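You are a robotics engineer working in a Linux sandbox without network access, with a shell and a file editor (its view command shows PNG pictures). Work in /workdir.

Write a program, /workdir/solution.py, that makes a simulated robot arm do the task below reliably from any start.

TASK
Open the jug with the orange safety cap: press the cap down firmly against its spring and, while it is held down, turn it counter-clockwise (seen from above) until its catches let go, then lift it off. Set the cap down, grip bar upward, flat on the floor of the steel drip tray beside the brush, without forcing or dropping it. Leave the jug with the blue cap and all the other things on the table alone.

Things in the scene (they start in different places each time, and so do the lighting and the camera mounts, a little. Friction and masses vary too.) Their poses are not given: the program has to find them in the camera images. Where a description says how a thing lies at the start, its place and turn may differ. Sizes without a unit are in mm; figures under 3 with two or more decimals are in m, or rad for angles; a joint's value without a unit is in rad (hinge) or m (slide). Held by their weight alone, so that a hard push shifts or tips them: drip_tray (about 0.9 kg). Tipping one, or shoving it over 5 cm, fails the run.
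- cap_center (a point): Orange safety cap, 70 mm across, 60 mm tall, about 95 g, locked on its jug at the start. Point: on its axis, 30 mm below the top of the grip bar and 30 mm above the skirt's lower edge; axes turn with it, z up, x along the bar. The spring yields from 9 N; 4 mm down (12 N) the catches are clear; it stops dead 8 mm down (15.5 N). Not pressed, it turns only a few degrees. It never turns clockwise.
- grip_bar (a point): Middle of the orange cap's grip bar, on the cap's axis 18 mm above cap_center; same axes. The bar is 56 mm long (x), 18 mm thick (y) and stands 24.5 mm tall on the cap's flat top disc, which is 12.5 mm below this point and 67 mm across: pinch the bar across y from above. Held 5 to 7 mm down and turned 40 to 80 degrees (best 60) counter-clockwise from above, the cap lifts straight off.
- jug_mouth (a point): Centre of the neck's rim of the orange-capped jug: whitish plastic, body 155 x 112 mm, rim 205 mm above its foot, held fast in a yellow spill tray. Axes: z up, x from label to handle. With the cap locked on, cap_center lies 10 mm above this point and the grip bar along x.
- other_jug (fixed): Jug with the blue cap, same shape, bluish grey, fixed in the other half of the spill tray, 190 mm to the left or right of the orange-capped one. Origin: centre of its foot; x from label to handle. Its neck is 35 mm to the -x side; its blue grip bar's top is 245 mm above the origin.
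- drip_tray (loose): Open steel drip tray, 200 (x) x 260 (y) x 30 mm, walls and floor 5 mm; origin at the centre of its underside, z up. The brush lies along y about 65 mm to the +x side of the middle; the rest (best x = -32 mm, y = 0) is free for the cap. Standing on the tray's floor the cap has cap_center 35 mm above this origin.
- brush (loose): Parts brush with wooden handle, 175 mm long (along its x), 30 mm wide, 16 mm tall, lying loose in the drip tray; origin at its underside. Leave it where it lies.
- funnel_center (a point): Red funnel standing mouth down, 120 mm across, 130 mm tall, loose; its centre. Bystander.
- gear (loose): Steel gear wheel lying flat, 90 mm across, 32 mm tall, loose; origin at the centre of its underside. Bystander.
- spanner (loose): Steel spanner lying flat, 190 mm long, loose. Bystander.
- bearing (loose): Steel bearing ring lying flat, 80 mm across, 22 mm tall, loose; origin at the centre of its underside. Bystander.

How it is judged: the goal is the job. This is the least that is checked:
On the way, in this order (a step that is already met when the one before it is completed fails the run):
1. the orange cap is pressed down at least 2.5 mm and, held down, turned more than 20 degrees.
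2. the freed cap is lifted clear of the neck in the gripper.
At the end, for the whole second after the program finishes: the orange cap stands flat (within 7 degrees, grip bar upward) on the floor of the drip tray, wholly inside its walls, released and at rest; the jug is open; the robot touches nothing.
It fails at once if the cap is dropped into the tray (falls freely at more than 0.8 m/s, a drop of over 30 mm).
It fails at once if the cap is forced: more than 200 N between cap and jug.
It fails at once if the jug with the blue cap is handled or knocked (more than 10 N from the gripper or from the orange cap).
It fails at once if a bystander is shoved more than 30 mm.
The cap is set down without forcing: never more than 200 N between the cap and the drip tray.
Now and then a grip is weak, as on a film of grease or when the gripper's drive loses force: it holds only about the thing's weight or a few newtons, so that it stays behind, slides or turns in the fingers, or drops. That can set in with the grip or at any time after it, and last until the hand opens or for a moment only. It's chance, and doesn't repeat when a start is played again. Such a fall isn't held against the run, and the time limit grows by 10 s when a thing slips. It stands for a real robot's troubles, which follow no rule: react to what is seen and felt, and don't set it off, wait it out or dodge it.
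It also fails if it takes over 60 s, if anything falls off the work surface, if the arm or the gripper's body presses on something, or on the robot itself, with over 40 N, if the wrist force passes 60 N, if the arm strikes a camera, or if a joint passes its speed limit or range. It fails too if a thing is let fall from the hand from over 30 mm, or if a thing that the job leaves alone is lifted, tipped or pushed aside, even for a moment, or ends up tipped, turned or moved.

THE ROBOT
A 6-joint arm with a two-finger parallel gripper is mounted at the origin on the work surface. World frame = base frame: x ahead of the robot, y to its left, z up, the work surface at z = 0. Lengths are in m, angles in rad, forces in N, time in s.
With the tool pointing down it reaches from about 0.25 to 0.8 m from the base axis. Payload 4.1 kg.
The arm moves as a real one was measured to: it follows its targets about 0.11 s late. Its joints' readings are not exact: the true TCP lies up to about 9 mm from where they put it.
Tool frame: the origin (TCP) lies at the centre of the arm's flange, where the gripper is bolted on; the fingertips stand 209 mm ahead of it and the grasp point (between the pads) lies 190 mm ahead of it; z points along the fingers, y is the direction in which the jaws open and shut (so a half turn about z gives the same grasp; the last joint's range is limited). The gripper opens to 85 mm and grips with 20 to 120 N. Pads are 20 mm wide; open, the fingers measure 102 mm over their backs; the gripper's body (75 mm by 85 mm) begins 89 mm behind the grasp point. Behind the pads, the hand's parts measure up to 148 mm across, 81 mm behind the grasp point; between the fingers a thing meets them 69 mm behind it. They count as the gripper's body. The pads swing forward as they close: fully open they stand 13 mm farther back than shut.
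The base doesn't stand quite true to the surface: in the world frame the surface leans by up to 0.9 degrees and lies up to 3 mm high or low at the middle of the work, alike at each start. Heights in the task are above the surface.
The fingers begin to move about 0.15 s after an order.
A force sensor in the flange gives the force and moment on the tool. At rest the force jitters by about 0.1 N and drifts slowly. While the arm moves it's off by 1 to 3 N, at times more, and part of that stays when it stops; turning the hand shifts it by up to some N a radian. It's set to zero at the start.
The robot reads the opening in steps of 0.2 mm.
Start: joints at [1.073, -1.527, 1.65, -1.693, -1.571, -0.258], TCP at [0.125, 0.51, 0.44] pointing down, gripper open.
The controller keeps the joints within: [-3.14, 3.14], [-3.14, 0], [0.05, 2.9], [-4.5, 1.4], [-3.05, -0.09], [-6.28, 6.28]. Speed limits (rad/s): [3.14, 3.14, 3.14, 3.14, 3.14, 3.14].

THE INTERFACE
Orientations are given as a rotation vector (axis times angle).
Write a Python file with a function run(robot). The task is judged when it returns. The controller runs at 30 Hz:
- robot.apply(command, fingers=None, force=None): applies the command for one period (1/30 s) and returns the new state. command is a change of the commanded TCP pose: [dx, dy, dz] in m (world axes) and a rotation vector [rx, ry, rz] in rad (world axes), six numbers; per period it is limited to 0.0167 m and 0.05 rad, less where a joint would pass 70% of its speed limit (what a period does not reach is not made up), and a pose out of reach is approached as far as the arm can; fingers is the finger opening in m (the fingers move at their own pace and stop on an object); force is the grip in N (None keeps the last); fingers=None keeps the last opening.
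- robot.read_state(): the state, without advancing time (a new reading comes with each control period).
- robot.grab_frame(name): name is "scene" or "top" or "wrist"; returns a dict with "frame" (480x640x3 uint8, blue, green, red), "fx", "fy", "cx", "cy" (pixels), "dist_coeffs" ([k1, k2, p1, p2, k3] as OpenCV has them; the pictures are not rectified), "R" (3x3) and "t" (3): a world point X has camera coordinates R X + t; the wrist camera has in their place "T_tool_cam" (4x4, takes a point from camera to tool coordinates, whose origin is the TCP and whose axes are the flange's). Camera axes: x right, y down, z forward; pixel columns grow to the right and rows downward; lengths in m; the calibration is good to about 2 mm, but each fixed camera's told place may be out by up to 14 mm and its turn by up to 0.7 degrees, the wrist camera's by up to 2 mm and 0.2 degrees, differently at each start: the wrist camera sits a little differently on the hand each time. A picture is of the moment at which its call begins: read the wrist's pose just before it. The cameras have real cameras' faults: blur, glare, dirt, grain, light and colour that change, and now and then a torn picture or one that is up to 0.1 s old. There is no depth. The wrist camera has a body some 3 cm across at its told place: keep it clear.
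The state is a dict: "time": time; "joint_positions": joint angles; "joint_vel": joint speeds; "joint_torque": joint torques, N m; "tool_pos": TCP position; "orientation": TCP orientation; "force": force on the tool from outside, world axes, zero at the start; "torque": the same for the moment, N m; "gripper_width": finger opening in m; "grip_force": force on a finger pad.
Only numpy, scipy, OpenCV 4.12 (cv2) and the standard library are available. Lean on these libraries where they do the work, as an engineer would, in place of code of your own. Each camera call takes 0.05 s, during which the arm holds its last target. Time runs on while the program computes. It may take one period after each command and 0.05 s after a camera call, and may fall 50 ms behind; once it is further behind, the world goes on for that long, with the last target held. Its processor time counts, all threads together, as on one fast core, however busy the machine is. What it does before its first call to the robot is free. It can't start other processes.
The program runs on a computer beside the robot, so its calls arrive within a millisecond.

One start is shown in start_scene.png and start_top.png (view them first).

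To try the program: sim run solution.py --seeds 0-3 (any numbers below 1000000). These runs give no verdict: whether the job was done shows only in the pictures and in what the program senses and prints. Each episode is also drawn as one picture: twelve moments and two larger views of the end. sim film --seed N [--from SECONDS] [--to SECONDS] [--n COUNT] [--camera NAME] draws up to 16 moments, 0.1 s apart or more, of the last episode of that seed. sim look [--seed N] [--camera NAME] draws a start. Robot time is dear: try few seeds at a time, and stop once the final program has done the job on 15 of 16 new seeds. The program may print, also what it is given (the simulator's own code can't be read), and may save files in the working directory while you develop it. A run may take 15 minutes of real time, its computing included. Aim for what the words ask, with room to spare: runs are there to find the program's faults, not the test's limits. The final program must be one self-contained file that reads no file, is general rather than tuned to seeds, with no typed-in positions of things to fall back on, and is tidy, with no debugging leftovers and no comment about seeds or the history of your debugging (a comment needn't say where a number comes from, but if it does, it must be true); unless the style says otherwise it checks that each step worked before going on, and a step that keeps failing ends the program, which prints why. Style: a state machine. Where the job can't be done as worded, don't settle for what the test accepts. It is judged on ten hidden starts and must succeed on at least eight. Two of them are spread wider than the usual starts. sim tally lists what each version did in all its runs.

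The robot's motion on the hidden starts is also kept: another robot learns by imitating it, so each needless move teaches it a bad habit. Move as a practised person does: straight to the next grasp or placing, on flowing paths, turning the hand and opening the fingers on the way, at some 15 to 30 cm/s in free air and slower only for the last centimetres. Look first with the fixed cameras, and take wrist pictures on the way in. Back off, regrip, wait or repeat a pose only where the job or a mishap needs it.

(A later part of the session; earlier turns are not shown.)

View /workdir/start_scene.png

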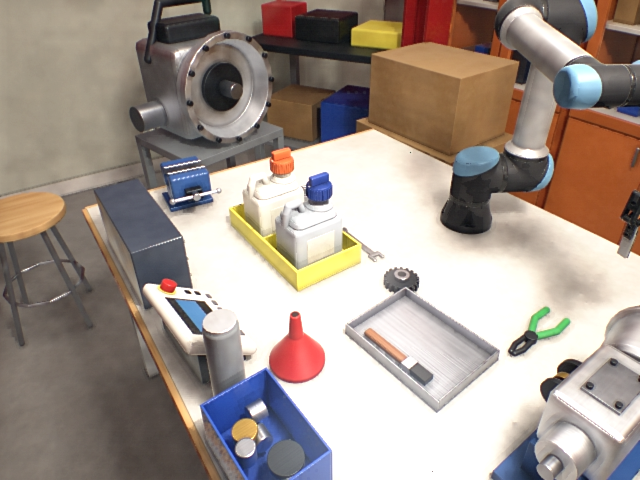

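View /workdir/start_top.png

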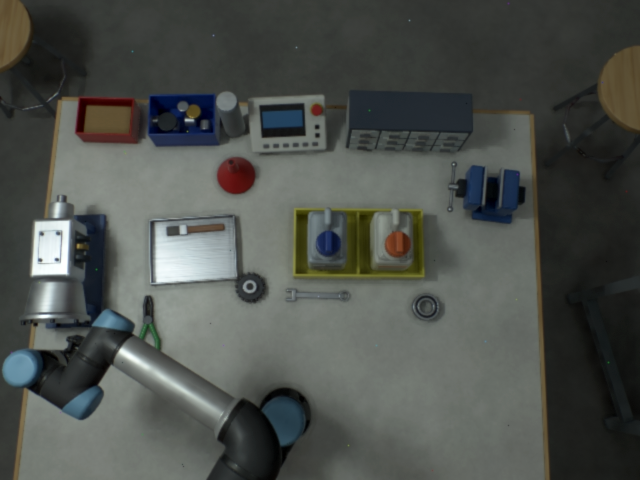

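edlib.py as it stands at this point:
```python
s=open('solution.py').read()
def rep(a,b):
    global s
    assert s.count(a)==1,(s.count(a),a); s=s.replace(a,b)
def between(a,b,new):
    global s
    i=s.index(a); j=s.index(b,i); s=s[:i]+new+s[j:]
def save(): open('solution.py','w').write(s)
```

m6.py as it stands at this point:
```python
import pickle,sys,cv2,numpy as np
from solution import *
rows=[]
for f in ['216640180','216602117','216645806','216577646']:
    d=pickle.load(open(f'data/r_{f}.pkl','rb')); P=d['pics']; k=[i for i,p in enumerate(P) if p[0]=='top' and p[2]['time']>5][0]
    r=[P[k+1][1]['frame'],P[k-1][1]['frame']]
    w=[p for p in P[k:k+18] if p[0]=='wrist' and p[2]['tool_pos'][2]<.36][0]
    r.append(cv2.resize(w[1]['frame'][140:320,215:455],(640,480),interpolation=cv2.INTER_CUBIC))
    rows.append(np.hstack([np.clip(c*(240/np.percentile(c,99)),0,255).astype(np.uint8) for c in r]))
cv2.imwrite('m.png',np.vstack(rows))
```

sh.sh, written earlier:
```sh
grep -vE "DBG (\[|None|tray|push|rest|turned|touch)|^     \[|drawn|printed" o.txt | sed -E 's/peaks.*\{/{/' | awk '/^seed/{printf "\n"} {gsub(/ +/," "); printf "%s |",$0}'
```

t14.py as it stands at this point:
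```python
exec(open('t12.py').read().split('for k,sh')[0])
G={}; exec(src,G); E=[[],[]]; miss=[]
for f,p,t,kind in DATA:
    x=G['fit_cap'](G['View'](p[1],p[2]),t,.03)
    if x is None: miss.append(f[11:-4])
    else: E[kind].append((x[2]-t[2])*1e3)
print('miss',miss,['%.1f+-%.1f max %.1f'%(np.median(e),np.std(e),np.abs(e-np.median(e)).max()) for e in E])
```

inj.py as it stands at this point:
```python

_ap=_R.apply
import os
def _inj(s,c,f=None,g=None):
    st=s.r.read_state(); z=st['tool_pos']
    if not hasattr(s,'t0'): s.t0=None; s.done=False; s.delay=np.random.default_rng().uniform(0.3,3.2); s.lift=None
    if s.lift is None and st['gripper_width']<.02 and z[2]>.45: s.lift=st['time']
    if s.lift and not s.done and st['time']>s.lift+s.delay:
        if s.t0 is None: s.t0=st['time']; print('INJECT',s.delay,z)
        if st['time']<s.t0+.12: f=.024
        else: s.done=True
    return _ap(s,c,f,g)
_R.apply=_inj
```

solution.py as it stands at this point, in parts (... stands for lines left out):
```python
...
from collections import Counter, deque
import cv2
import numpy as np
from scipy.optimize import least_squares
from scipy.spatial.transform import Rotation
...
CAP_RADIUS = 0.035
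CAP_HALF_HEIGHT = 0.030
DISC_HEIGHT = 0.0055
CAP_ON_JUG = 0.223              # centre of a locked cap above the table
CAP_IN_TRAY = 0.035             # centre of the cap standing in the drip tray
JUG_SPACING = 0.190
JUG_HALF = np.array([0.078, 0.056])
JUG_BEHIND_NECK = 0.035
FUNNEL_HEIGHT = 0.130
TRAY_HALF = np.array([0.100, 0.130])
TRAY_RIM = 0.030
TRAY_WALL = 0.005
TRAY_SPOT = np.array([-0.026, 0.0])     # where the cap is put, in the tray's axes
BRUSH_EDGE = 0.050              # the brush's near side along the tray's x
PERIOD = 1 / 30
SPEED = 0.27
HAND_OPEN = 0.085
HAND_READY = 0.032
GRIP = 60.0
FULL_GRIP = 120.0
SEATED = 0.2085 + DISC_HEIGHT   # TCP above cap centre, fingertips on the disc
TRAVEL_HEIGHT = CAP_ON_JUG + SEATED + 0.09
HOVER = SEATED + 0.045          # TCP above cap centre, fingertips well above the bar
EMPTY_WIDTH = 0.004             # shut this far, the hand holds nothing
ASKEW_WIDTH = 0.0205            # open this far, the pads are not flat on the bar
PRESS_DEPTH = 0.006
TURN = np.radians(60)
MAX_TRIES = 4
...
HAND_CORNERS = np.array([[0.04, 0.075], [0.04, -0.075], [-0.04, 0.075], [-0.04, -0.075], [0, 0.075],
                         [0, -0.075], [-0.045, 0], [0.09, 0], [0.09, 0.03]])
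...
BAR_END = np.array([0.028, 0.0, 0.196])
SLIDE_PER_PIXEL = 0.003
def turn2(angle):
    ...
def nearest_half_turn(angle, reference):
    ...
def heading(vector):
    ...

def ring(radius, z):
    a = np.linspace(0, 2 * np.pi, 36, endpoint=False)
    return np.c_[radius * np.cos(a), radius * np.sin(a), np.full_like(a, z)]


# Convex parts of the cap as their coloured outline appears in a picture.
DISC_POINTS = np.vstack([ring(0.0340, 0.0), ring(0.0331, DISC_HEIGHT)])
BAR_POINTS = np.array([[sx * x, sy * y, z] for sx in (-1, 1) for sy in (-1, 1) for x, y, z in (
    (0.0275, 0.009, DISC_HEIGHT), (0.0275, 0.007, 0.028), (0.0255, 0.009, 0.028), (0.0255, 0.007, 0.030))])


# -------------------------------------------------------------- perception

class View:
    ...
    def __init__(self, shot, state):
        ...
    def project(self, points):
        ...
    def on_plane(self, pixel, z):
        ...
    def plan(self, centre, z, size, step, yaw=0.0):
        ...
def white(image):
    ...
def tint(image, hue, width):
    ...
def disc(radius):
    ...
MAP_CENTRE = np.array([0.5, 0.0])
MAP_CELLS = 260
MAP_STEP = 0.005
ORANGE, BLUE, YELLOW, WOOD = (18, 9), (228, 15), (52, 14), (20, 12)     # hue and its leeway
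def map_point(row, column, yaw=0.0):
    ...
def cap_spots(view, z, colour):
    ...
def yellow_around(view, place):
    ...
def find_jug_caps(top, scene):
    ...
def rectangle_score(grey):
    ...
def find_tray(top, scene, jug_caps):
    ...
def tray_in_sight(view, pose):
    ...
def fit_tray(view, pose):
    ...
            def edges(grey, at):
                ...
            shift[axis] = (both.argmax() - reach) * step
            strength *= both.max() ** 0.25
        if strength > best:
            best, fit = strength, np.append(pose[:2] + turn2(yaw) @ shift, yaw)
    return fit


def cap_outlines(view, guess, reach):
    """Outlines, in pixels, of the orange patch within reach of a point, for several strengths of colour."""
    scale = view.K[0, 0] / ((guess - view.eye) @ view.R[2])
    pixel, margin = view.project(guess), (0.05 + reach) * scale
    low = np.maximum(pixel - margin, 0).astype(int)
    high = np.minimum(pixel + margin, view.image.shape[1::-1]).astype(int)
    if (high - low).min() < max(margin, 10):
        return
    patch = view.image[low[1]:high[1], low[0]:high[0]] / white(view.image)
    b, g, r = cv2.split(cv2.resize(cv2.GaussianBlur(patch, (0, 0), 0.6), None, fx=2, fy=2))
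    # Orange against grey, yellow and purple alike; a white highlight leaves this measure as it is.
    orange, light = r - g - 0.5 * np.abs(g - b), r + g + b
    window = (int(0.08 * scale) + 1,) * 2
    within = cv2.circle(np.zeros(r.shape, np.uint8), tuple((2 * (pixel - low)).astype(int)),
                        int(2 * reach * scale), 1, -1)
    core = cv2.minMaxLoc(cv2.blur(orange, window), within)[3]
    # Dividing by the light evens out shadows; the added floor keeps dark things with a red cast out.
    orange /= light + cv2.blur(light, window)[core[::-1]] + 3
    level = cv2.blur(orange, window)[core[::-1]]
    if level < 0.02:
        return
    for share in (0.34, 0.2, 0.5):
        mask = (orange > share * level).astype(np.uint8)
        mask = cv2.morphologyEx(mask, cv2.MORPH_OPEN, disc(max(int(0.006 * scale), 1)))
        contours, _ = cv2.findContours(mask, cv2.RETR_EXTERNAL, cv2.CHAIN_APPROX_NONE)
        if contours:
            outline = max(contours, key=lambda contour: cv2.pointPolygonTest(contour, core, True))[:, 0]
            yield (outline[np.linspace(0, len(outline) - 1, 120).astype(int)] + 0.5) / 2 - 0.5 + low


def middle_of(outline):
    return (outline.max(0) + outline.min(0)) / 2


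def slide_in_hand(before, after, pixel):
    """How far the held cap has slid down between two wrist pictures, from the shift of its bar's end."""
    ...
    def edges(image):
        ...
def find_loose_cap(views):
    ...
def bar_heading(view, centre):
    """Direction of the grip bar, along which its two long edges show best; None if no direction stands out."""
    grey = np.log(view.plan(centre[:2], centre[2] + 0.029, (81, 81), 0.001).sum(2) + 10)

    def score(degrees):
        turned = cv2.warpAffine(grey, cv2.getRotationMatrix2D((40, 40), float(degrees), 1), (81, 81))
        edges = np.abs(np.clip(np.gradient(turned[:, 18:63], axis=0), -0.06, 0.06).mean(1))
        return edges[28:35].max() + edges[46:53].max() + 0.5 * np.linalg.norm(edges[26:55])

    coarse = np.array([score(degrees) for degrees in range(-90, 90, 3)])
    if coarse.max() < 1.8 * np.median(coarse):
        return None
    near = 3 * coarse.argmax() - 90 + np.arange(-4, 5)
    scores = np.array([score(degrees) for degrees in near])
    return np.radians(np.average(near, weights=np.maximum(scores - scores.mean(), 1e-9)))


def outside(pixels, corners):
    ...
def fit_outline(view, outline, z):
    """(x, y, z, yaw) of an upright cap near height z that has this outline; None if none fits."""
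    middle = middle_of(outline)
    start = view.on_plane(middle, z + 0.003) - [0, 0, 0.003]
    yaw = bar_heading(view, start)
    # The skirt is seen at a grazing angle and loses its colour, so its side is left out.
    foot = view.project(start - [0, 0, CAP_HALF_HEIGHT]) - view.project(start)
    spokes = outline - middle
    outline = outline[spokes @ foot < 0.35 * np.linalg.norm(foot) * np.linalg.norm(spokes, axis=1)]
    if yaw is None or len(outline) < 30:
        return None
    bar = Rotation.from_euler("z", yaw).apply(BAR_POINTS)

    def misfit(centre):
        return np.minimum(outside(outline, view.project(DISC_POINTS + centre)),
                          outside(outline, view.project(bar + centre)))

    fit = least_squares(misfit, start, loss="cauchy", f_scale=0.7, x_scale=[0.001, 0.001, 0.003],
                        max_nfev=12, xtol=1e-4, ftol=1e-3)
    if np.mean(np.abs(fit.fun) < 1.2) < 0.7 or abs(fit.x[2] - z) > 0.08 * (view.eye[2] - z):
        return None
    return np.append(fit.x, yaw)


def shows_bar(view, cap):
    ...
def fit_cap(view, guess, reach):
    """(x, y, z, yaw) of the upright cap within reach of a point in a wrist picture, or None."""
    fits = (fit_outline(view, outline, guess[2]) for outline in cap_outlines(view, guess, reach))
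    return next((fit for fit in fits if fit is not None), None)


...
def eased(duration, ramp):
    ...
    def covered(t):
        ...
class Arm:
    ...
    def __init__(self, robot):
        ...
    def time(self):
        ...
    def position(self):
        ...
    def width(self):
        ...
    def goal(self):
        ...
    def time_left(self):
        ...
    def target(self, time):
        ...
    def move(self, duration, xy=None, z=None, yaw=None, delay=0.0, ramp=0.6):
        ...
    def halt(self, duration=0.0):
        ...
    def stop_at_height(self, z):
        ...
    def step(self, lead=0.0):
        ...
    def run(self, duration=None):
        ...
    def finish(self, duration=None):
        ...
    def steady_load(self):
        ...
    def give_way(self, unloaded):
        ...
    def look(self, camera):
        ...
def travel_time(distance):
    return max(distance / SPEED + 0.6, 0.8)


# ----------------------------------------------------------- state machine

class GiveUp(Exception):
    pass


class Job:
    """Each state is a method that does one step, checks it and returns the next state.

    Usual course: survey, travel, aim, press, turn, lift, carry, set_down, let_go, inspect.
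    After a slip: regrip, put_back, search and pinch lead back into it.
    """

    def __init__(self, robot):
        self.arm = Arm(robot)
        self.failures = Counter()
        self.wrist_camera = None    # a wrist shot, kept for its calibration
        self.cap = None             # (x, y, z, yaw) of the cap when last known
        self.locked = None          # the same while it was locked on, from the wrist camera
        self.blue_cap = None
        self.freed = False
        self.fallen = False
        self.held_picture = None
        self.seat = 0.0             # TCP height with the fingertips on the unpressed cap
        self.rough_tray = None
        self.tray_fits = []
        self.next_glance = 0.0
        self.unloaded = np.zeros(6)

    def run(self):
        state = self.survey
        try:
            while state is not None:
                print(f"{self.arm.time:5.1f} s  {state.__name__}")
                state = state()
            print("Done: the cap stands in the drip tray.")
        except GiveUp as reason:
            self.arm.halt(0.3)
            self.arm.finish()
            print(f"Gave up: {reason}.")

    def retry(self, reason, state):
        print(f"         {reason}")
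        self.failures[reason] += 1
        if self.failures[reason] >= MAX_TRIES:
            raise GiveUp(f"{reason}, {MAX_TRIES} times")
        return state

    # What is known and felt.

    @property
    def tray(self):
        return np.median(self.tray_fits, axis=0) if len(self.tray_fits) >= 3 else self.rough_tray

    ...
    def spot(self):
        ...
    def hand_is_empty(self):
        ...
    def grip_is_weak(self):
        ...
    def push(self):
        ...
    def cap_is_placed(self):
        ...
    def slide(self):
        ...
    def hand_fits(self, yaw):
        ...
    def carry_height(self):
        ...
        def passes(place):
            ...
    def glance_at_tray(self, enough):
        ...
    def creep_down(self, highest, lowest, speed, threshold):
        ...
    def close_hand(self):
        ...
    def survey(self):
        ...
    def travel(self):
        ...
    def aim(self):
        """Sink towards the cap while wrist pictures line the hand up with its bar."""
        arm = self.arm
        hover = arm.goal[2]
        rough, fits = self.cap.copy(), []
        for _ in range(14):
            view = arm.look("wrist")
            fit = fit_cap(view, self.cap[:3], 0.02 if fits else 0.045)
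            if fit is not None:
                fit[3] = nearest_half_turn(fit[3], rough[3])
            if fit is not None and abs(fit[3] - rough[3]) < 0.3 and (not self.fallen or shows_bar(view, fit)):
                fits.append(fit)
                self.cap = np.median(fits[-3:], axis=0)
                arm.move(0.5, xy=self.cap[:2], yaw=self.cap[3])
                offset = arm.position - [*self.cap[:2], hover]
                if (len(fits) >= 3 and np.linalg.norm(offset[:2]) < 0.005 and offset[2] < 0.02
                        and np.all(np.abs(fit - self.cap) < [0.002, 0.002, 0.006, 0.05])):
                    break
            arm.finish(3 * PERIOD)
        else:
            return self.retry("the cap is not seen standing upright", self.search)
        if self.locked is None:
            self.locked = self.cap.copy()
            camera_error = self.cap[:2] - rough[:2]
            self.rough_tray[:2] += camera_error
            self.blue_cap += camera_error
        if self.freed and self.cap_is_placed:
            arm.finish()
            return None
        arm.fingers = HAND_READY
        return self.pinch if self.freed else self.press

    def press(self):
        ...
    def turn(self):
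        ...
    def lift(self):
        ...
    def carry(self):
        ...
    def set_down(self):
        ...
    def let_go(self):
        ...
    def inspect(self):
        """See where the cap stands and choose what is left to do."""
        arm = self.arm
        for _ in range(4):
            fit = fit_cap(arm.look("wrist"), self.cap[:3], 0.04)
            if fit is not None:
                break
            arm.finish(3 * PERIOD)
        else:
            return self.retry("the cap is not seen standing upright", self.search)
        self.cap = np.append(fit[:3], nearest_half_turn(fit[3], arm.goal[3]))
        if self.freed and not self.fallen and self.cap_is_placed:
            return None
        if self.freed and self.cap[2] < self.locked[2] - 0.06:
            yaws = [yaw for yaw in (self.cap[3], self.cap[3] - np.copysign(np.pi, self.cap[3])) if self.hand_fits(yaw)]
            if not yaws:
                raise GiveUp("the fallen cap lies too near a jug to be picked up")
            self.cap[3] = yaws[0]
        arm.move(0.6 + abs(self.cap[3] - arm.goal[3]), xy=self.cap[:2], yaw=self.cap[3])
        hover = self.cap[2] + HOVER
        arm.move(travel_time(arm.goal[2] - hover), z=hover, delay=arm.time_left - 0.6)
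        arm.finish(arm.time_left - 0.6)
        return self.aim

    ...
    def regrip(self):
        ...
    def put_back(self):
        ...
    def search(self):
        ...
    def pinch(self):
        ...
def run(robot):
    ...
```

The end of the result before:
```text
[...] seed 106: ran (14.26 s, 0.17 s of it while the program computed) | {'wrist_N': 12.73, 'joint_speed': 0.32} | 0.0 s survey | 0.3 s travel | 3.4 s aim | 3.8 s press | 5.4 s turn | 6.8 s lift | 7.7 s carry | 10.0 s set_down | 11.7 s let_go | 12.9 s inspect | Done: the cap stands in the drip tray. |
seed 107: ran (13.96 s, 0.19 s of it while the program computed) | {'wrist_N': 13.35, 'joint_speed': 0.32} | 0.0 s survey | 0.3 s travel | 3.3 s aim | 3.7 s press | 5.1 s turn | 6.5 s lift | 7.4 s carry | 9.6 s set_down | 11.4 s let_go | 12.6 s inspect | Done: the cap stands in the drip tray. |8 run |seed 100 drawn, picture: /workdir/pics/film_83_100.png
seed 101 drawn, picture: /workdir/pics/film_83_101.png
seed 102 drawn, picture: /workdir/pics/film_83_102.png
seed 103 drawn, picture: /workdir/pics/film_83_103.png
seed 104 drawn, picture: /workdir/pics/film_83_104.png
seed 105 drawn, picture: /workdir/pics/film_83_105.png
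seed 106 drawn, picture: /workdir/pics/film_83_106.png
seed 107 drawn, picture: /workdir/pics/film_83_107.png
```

```bash
cd /workdir; cat solution.py dbg.py > dev.py; sim run dev.py --seeds 102 > o2.txt; F=$(grep -o "/workdir/data.*pkl" o2.txt); grep -c search o2.txt; cat > t17.py <<'E'
import pickle,sys,cv2,numpy as np
s=open('solution.py').read()
s=s.replace("    if np.mean(np.abs(fit.fun) < 1.2)","    print('inl',np.mean(np.abs(fit.fun) < 1.2),fit.x[2]-z)\n    if np.mean(np.abs(fit.fun) < 1.2)").replace("    if coarse.max() <","    print('bar',coarse.max()/np.median(coarse))\n    if coarse.max() <")
G={}; exec(s,G); d=pickle.load(open(sys.argv[1],'rb')); r=[]
for p in [p for p in d['pics'] if p[0]=='wrist' and p[2]['time']>13 and p[2]['tool_pos'][2]<.34][:3]:
    v=G['View'](p[1],p[2]); t=np.r_[p[2]['tool_pos'][:2],.035]; print(G['fit_cap'](v,t,.04))
    c=p[1]['frame'][160:310,265:415].astype(float); c=cv2.resize(np.clip(c*240/np.percentile(c,99),0,255).astype(np.uint8),(600,600),interpolation=cv2.INTER_CUBIC)
    for o,col in zip(G['cap_outlines'](v,t,.04),[(0,255,0),(255,0,0),(255,255,255)]):
        for q in o: cv2.circle(c,tuple(((q-[265,160]+.5)*4).astype(int)),1,col,-1)
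    r.append(c)
cv2.imwrite('m.png',np.hstack(r))
E
python3 t17.py $F
```

View /workdir/m.png

```text
0
bar 3.916622
inl 0.676056338028169 -0.007123082310575141
bar 3.947027
inl 0.6865671641791045 -0.005113653069270745
bar 1.9175873
inl 0.2571428571428571 -0.21686016222359367
None
bar 3.900447
inl 0.6956521739130435 -0.0073209778704276356
bar 3.9407525
inl 0.6923076923076923 -0.005338776354971462
bar 1.8784842
inl 0.21739130434782608 -0.22149645994607256
None
bar 3.8990014
inl 0.6956521739130435 -0.007318236543618278
bar 4.0443096
inl 0.6923076923076923 -0.005753444744897612
bar 1.85333
inl 0.2857142857142857 -0.20343130730403072
None
```

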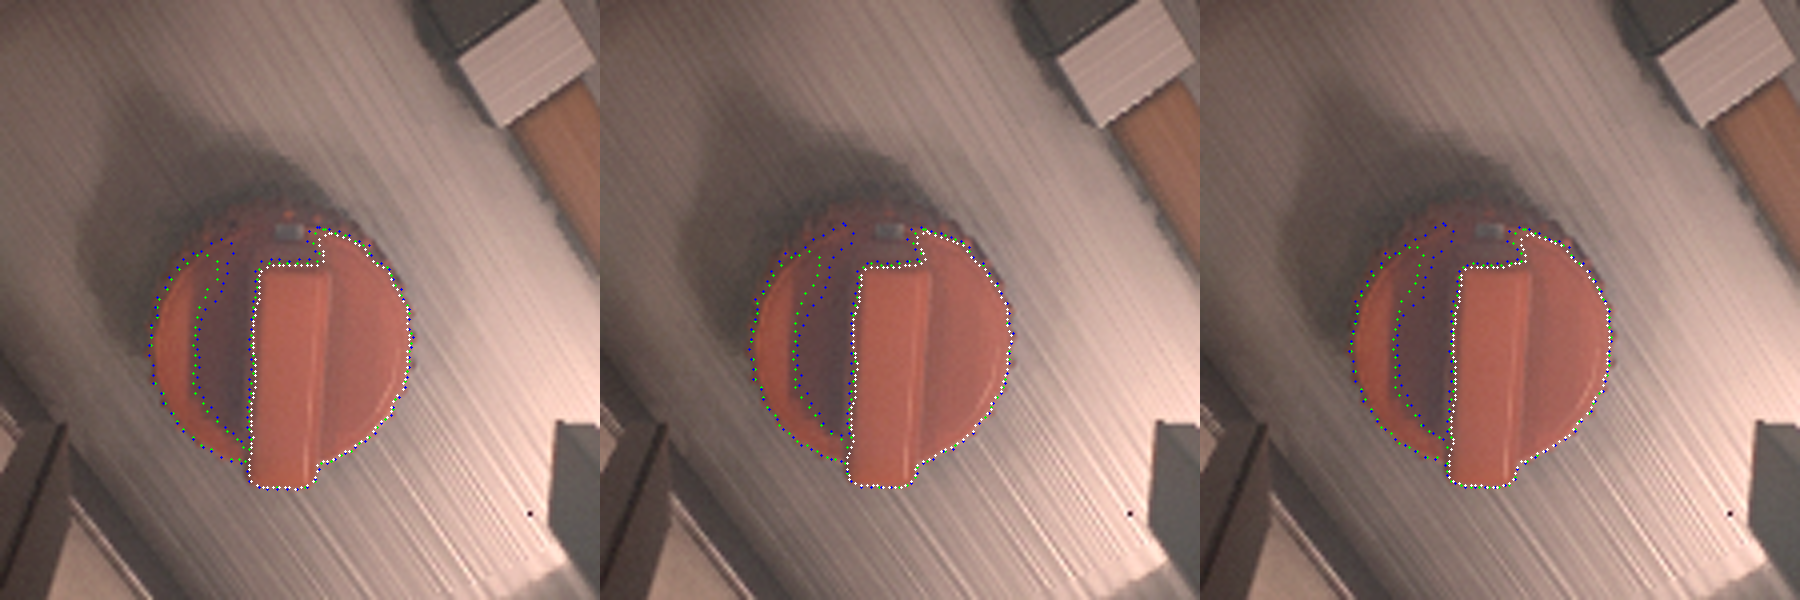

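```bash
cd /workdir; cat > ed13.py <<'E'
from edlib import *
between("        contours, _ = cv2.findContours(mask","def middle_of",'''        # The bar's shadow may cut a slot into the patch or split it.
        _, pieces = cv2.connectedComponents(cv2.dilate(mask, np.ones((int(0.024 * scale) + 1,) * 2)))
        points = cv2.findNonZero(mask * (pieces == pieces[core[::-1]]))
        if points is not None:
            yield (outermost(points[:, 0]) + 0.5) / 2 - 0.5 + low


def outermost(points, sectors=120):
    """The point farthest from the middle in each sector."""
    spokes = points - middle_of(points)
    sector = np.floor(heading(spokes.T) * sectors / (2 * np.pi))
    order = np.argsort(-np.hypot(*spokes.T))
    return points[order[np.unique(sector[order], return_index=True)[1]]]


''')
save()
E
python3 ed13.py 2>&1 | tail -3 | cut -c1-300; sed -i 's/^for f,p,t,kind in DATA:/T=time.process_time()\nfor f,p,t,kind in DATA:/' t14.py; echo "print((time.process_time()-T)/len(DATA))" >> t14.py; sed -i "s/\[:30\]/[:40]/; s/P\[:11\]/P[:14]/" t12.py; python3 t14.py; sed -i "s/open('solution.py').read()/open('dev.py').read().split('import pickle,time as')[0]/" t12.py; python3 t14.py; sed -i "s/open('dev.py').read().split('import pickle,time as')\[0\]/open('solution.py').read()/" t12.py
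```

```text
330
miss [] ['0.8+-2.0 max 6.5', '1.3+-3.0 max 8.2']
0.02067888933030303
330
miss ['73392', '73392', '73392'] ['-0.5+-1.9 max 6.2', '-0.2+-2.7 max 8.5']
0.017600212475757576
```

```bash
cd /workdir; sed -i 's/ring(0.0340, 0.0), ring(0.0331,/ring(0.0342, 0.0), ring(0.0333,/' solution.py; python3 t14.py; sed -i 's/np.random.default_rng().uniform(0.3,3.2)/1.05/' inj.py; cat solution.py dbg.py inj.py > dev_drop.py; sim run dev_drop.py --seeds 26,29,32 > o.txt; bash sh.sh;  grep drawn o.txt
```

```text
330
miss [] ['-0.7+-2.0 max 6.3', '-0.3+-3.1 max 8.3']
0.030982416418181814

seed 26: ran (34.09 s, 0.61 s of it while the program computed) | {'wrist_N': 14.54, 'joint_speed': 0.32} | 0.0 s survey | 0.3 s travel | 3.4 s aim | 3.9 s press | 5.3 s turn | 6.7 s lift | 7.6 s carry | INJECT 1.05 [0.5741 0.1058 0.4973] | the cap slipped out of the hand | 9.0 s search | 11.7 s inspect | 13.2 s aim | the cap is not seen standing upright | 15.5 s search | 17.9 s inspect | 18.8 s aim | the cap is not seen standing upright | 21.1 s search | 23.5 s inspect | 24.5 s aim | the cap is not seen standing upright | 26.8 s search | 29.2 s inspect | 30.1 s aim | the cap is not seen standing upright | Gave up: the cap is not seen standing upright, 4 times. | /workdir/data/r_217840720.pkl |
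seed 29: ran (25.74 s, 0.61 s of it while the program computed) | {'wrist_N': 12.74, 'joint_speed': 0.32} | 0.0 s survey | 0.2 s travel | 3.1 s aim | 3.6 s press | 5.1 s turn | the grip has weakened | 5.5 s regrip | 6.3 s turn | 7.4 s lift | 8.3 s carry | INJECT 1.05 [0.4514 0.1362 0.4969] | the cap slipped out of the hand | 9.7 s search | 12.8 s inspect | the cap is not seen standing upright | 13.4 s search | 16.3 s inspect | the cap is not seen standing upright | 16.9 s search | 19.8 s inspect | the cap is not seen standing upright | 20.4 s search | 23.4 s inspect | the cap is not seen standing upright | Gave up: the cap is not seen standing upright, 4 times. | /workdir/data/r_217818888.pkl |
seed 32: ran (20.92 s, 0.68 s of it while the program computed) | {'wrist_N': 13.14, 'joint_speed': 0.32} | 0.0 s survey | 0.3 s travel | 3.0 s aim | 3.4 s press | 5.0 s turn | 6.4 s lift | 7.3 s carry | INJECT 1.05 [0.4891 0.2192 0.4964] | the cap slipped out of the hand | 8.7 s search | 10.7 s inspect | the cap is not seen standing upright | 11.3 s search | 13.3 s inspect | the cap is not seen standing upright | 14.0 s search | 16.0 s inspect | the cap is not seen standing upright | 16.6 s search | 18.6 s inspect | the cap is not seen standing upright | Gave up: the cap is not seen standing upright, 4 times. | /workdir/data/r_217797195.pkl |3 run |seed 26 drawn, picture: /workdir/pics/film_87_26.png
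seed 29 drawn, picture: /workdir/pics/film_87_29.png
seed 32 drawn, picture: /workdir/pics/film_87_32.png
```

```bash
cd /workdir; cat > m6.py <<'E'
import pickle,sys,cv2,numpy as np
rows=[]
for f,t in [('217840720',14),('217818888',12.7),('217797195',10.6)]:
    d=pickle.load(open(f'data/r_{f}.pkl','rb')); P=d['pics']; w=[p for p in P if p[0]=='wrist' and p[2]['time']>t][0]
    r=[P[-1][1]['frame'],w[1]['frame'],cv2.resize(w[1]['frame'][150:300,230:430],(640,480),interpolation=cv2.INTER_CUBIC)]
    rows.append(np.hstack([np.clip(c*(240/np.percentile(c,99)),0,255).astype(np.uint8) for c in r]))
cv2.imwrite('m.png',np.vstack(rows))
E
python3 m6.py
```

View /workdir/m.png

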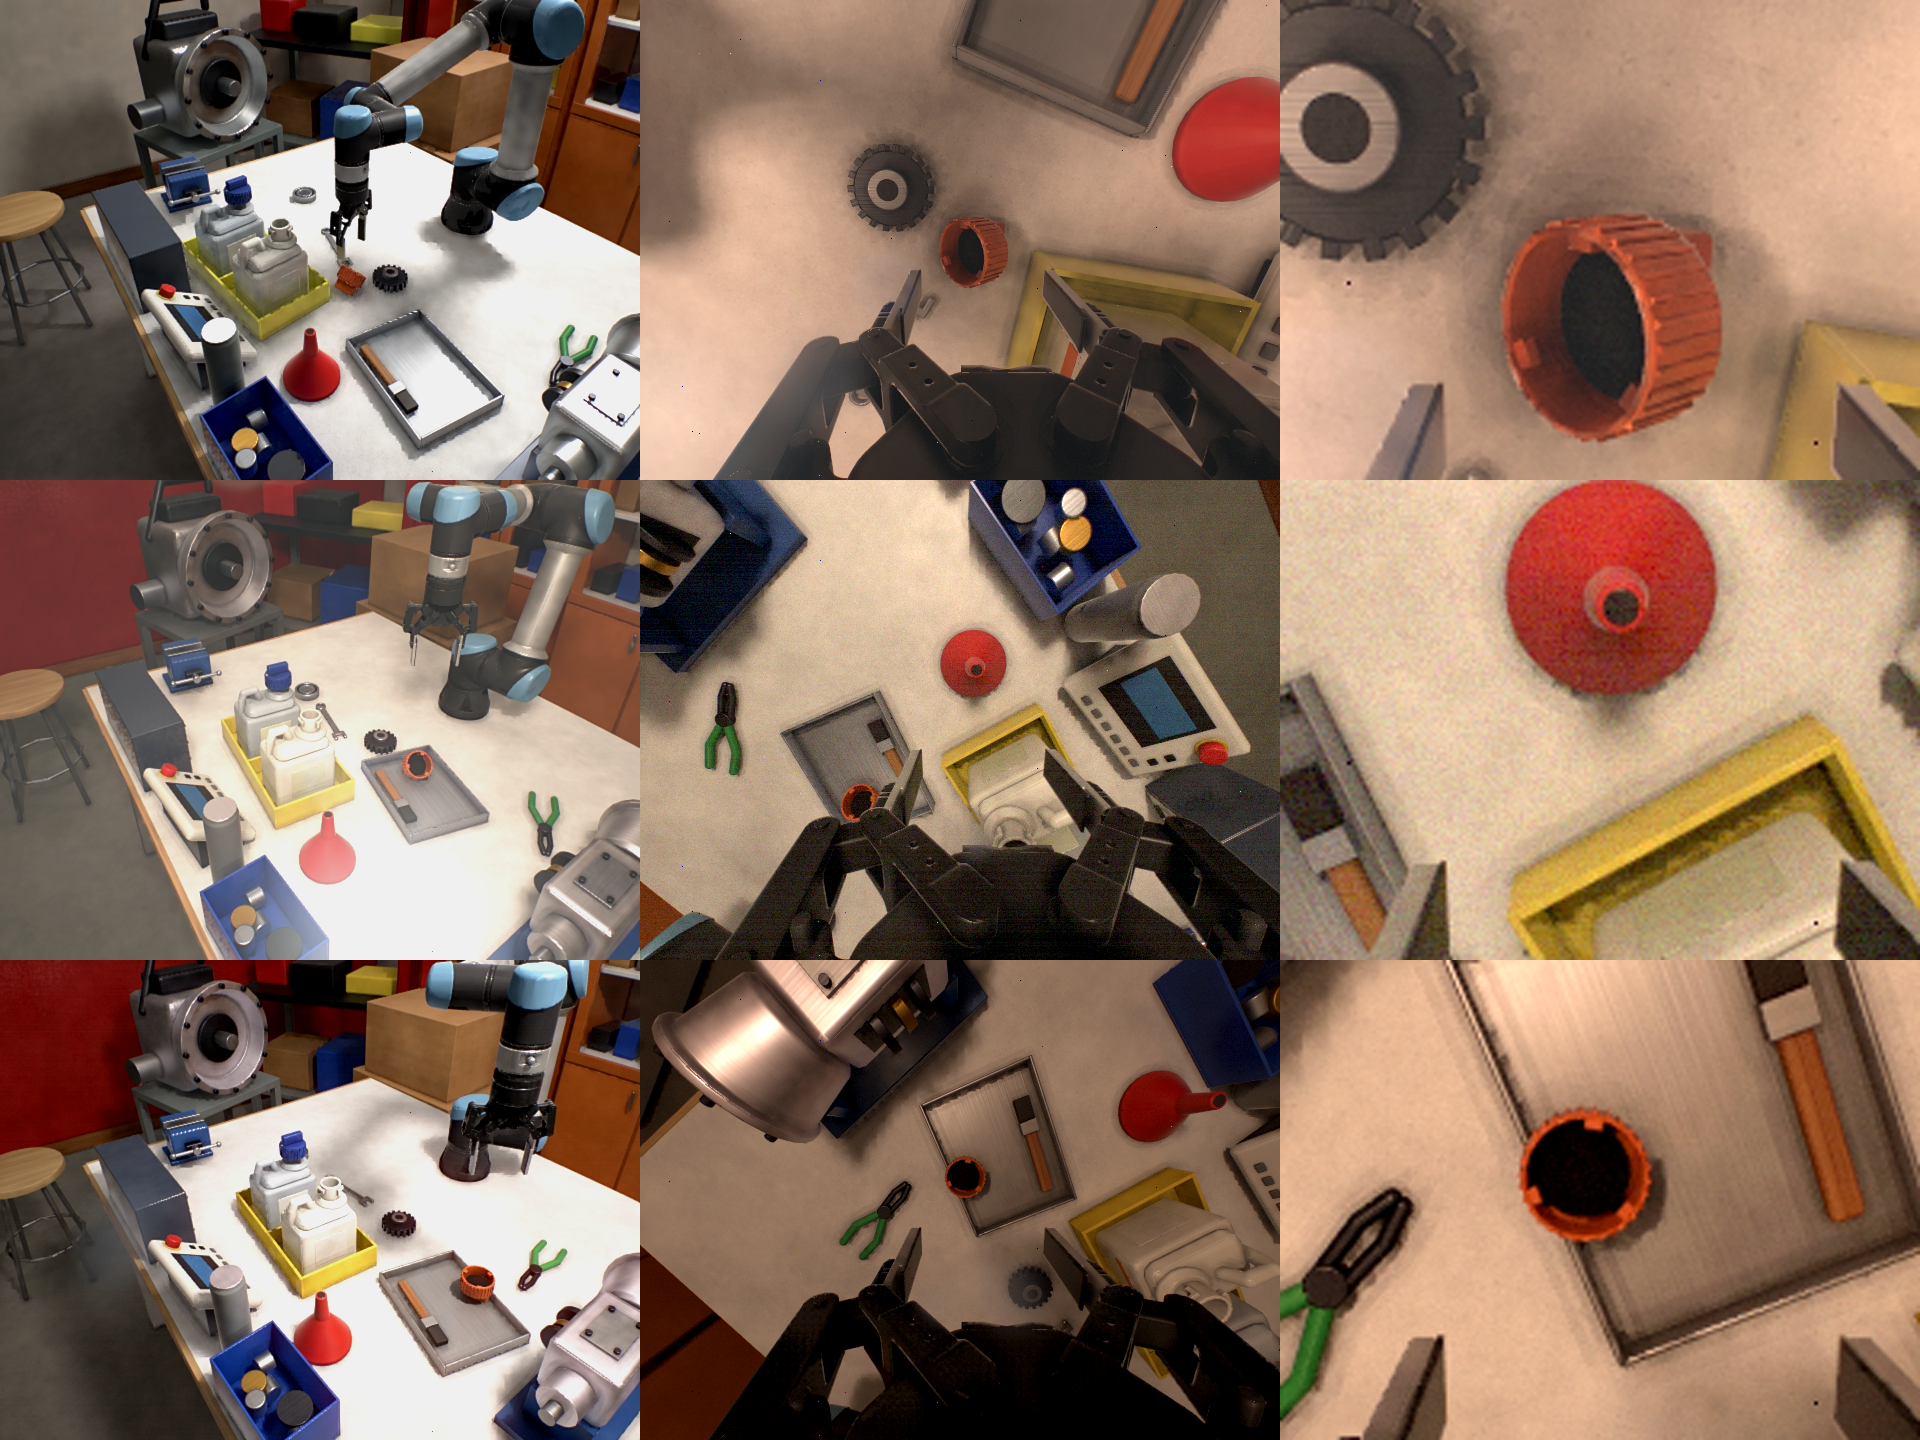

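```bash
cd /workdir; cat > ed14.py <<'E'
from edlib import *
import edlib
edlib.s=edlib.s.replace('return self.retry("the cap is not seen standing upright", self.search)','return self.look_again()')
between("    def retry(self","    # What is known",'''    def retry(self, reason, state, tries=MAX_TRIES):
        print(f"         {reason}")
        self.failures[reason] += 1
        if self.failures[reason] >= tries:
            raise GiveUp(f"{reason}, {tries} times")
        return state

    def look_again(self):
        """A cap that has fallen and tipped over cannot be taken by its bar, so it gets one more look only."""
        return self.retry("the cap is not seen standing upright", self.search, 2 if self.fallen else MAX_TRIES)

''')
save()
E
python3 ed14.py 2>&1 | tail -3 | cut -c1-300; (cat solution.py dbg.py; sed "s/%r/'late'/; s/z<.30/z<.37/; s/.0195/.03/; s/+.2:/+.12:/" inj2.py) > dev_late.py;  sim run dev_late.py --seeds 49-51 > o.txt; bash sh.sh; grep drawn o.txt
```

```text

seed 49: ran (14.99 s, 0.07 s of it while the program computed) | {'wrist_N': 13.04, 'joint_speed': 0.32} | 0.0 s survey | 0.2 s travel | 3.6 s aim | 4.0 s press | 5.5 s turn | 6.9 s lift | 7.8 s carry | INJECT 0.36291544231427186 | 10.9 s set_down | the cap slipped out of the hand | 11.1 s let_go | 12.2 s inspect | 12.6 s aim | Done: the cap stands in the drip tray. | /workdir/data/r_217914450.pkl |
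seed 50: ran (15.53 s, 0.1 s of it while the program computed) | {'wrist_N': 13.99, 'joint_speed': 0.32} | 0.0 s survey | 0.2 s travel | 3.6 s aim | 4.1 s press | 5.5 s turn | 6.9 s lift | 7.7 s carry | INJECT 0.3669887040256935 | 10.9 s set_down | the cap slipped out of the hand | 11.1 s let_go | 12.3 s inspect | 13.1 s aim | Done: the cap stands in the drip tray. | /workdir/data/r_217914935.pkl |
seed 51: ran (15.77 s, 0.09 s of it while the program computed) | {'wrist_N': 12.96, 'joint_speed': 0.33} | 0.0 s survey | 0.2 s travel | 4.1 s aim | 4.6 s press | 5.9 s turn | 7.3 s lift | 8.2 s carry | INJECT 0.36196913281809584 | 11.6 s set_down | the cap slipped out of the hand | 11.8 s let_go | 12.9 s inspect | 13.4 s aim | Done: the cap stands in the drip tray. | /workdir/data/r_217916992.pkl |3 run |seed 49 drawn, picture: /workdir/pics/film_90_49.png
seed 50 drawn, picture: /workdir/pics/film_90_50.png
seed 51 drawn, picture: /workdir/pics/film_90_51.png
```

```bash
cd /workdir; sim run solution.py --seeds 200-207 > o.txt; bash sh.sh | sed -E 's/ [0-9.]+ s (survey|travel|aim|press|turn|lift|carry|set_down|let_go|inspect) \|/./g'; cp o.txt oa.txt; sim run solution.py --seeds 208-215 > o.txt; bash sh.sh | sed -E 's/ [0-9.]+ s (survey|travel|aim|press|turn|lift|carry|set_down|let_go|inspect) \|/./g'; cat oa.txt o.txt | grep -o "/workdir/pics.*png" > fl.txt; python3 -c "
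import cv2,numpy as np
im=[cv2.resize(cv2.imread(f.strip())[675:],(960,360)) for f in open('fl.txt')]
for k in (0,1): cv2.imwrite(f'e{k}.png',np.vstack([np.hstack(im[8*k+i:8*k+i+2]) for i in range(0,8,2)]))"
```

View /workdir/e0.png

View /workdir/e1.png

```text

seed 200: ran (15.18 s, 0.07 s of it while the program computed) | {'wrist_N': 12.94, 'joint_speed': 0.32} |.......... Done: the cap stands in the drip tray. |
seed 201: ran (16.04 s, 0.09 s of it while the program computed) | {'wrist_N': 12.75, 'joint_speed': 0.32} |.......... Done: the cap stands in the drip tray. |
seed 202: ran (15.99 s, 0.07 s of it while the program computed) | {'wrist_N': 14.28, 'joint_speed': 0.34} |.......... Done: the cap stands in the drip tray. |
seed 203: ran (2.44 s, 0.44 s of it while the program computed) | {'wrist_N': 0.02, 'joint_speed': 0.0} |. the drip tray was not found |. the drip tray was not found |. the drip tray was not found |. the drip tray was not found | Gave up: the drip tray was not found, 4 times. |
seed 204: ran (14.06 s, 0.07 s of it while the program computed) | {'wrist_N': 14.89, 'joint_speed': 0.32} |.......... Done: the cap stands in the drip tray. |
seed 205: ran (14.47 s, 0.15 s of it while the program computed) | {'wrist_N': 15.32, 'joint_speed': 0.32} |.......... Done: the cap stands in the drip tray. |
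seed 206: ran (15.33 s, 0.1 s of it while the program computed) | {'wrist_N': 12.92, 'joint_speed': 0.32} |.......... Done: the cap stands in the drip tray. |
seed 207: ran (14.19 s, 0.07 s of it while the program computed) | {'wrist_N': 14.48, 'joint_speed': 0.32} |.......... Done: the cap stands in the drip tray. |8 run |
seed 208: ran (15.14 s, 0.11 s of it while the program computed) | {'wrist_N': 15.06, 'joint_speed': 0.32} |...... the grip has weakened | 6.9 s regrip |..... Done: the cap stands in the drip tray. |
seed 209: ran (15.06 s, 0.11 s of it while the program computed) | {'wrist_N': 12.88, 'joint_speed': 0.32} |.......... Done: the cap stands in the drip tray. |
seed 210: ran (15.81 s, 0.09 s of it while the program computed) | {'wrist_N': 16.03, 'joint_speed': 0.32} |.......... Done: the cap stands in the drip tray. |
seed 211: ran (15.11 s, 0.09 s of it while the program computed) | {'wrist_N': 12.92, 'joint_speed': 0.32} |.......... Done: the cap stands in the drip tray. |
seed 212: ran (14.17 s, 0.13 s of it while the program computed) | {'wrist_N': 15.25, 'joint_speed': 0.32} |.......... Done: the cap stands in the drip tray. |
seed 213: ran (14.72 s, 0.12 s of it while the program computed) | {'wrist_N': 12.91, 'joint_speed': 0.32} |.......... Done: the cap stands in the drip tray. |
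seed 214: ran (20.52 s, 0.62 s of it while the program computed) | {'wrist_N': 2.71, 'joint_speed': 0.29} |... the cap is not seen standing upright | 6.6 s search |.. the cap is not seen standing upright | 11.5 s search |.. the cap is not seen standing upright | 16.3 s search |. the cap is not seen standing upright | Gave up: the cap is not seen standing upright, 4 times. |
seed 215: ran (14.59 s, 0.11 s of it while the program computed) | {'wrist_N': 13.22, 'joint_speed': 0.32} |.......... Done: the cap stands in the drip tray. |8 run |
```

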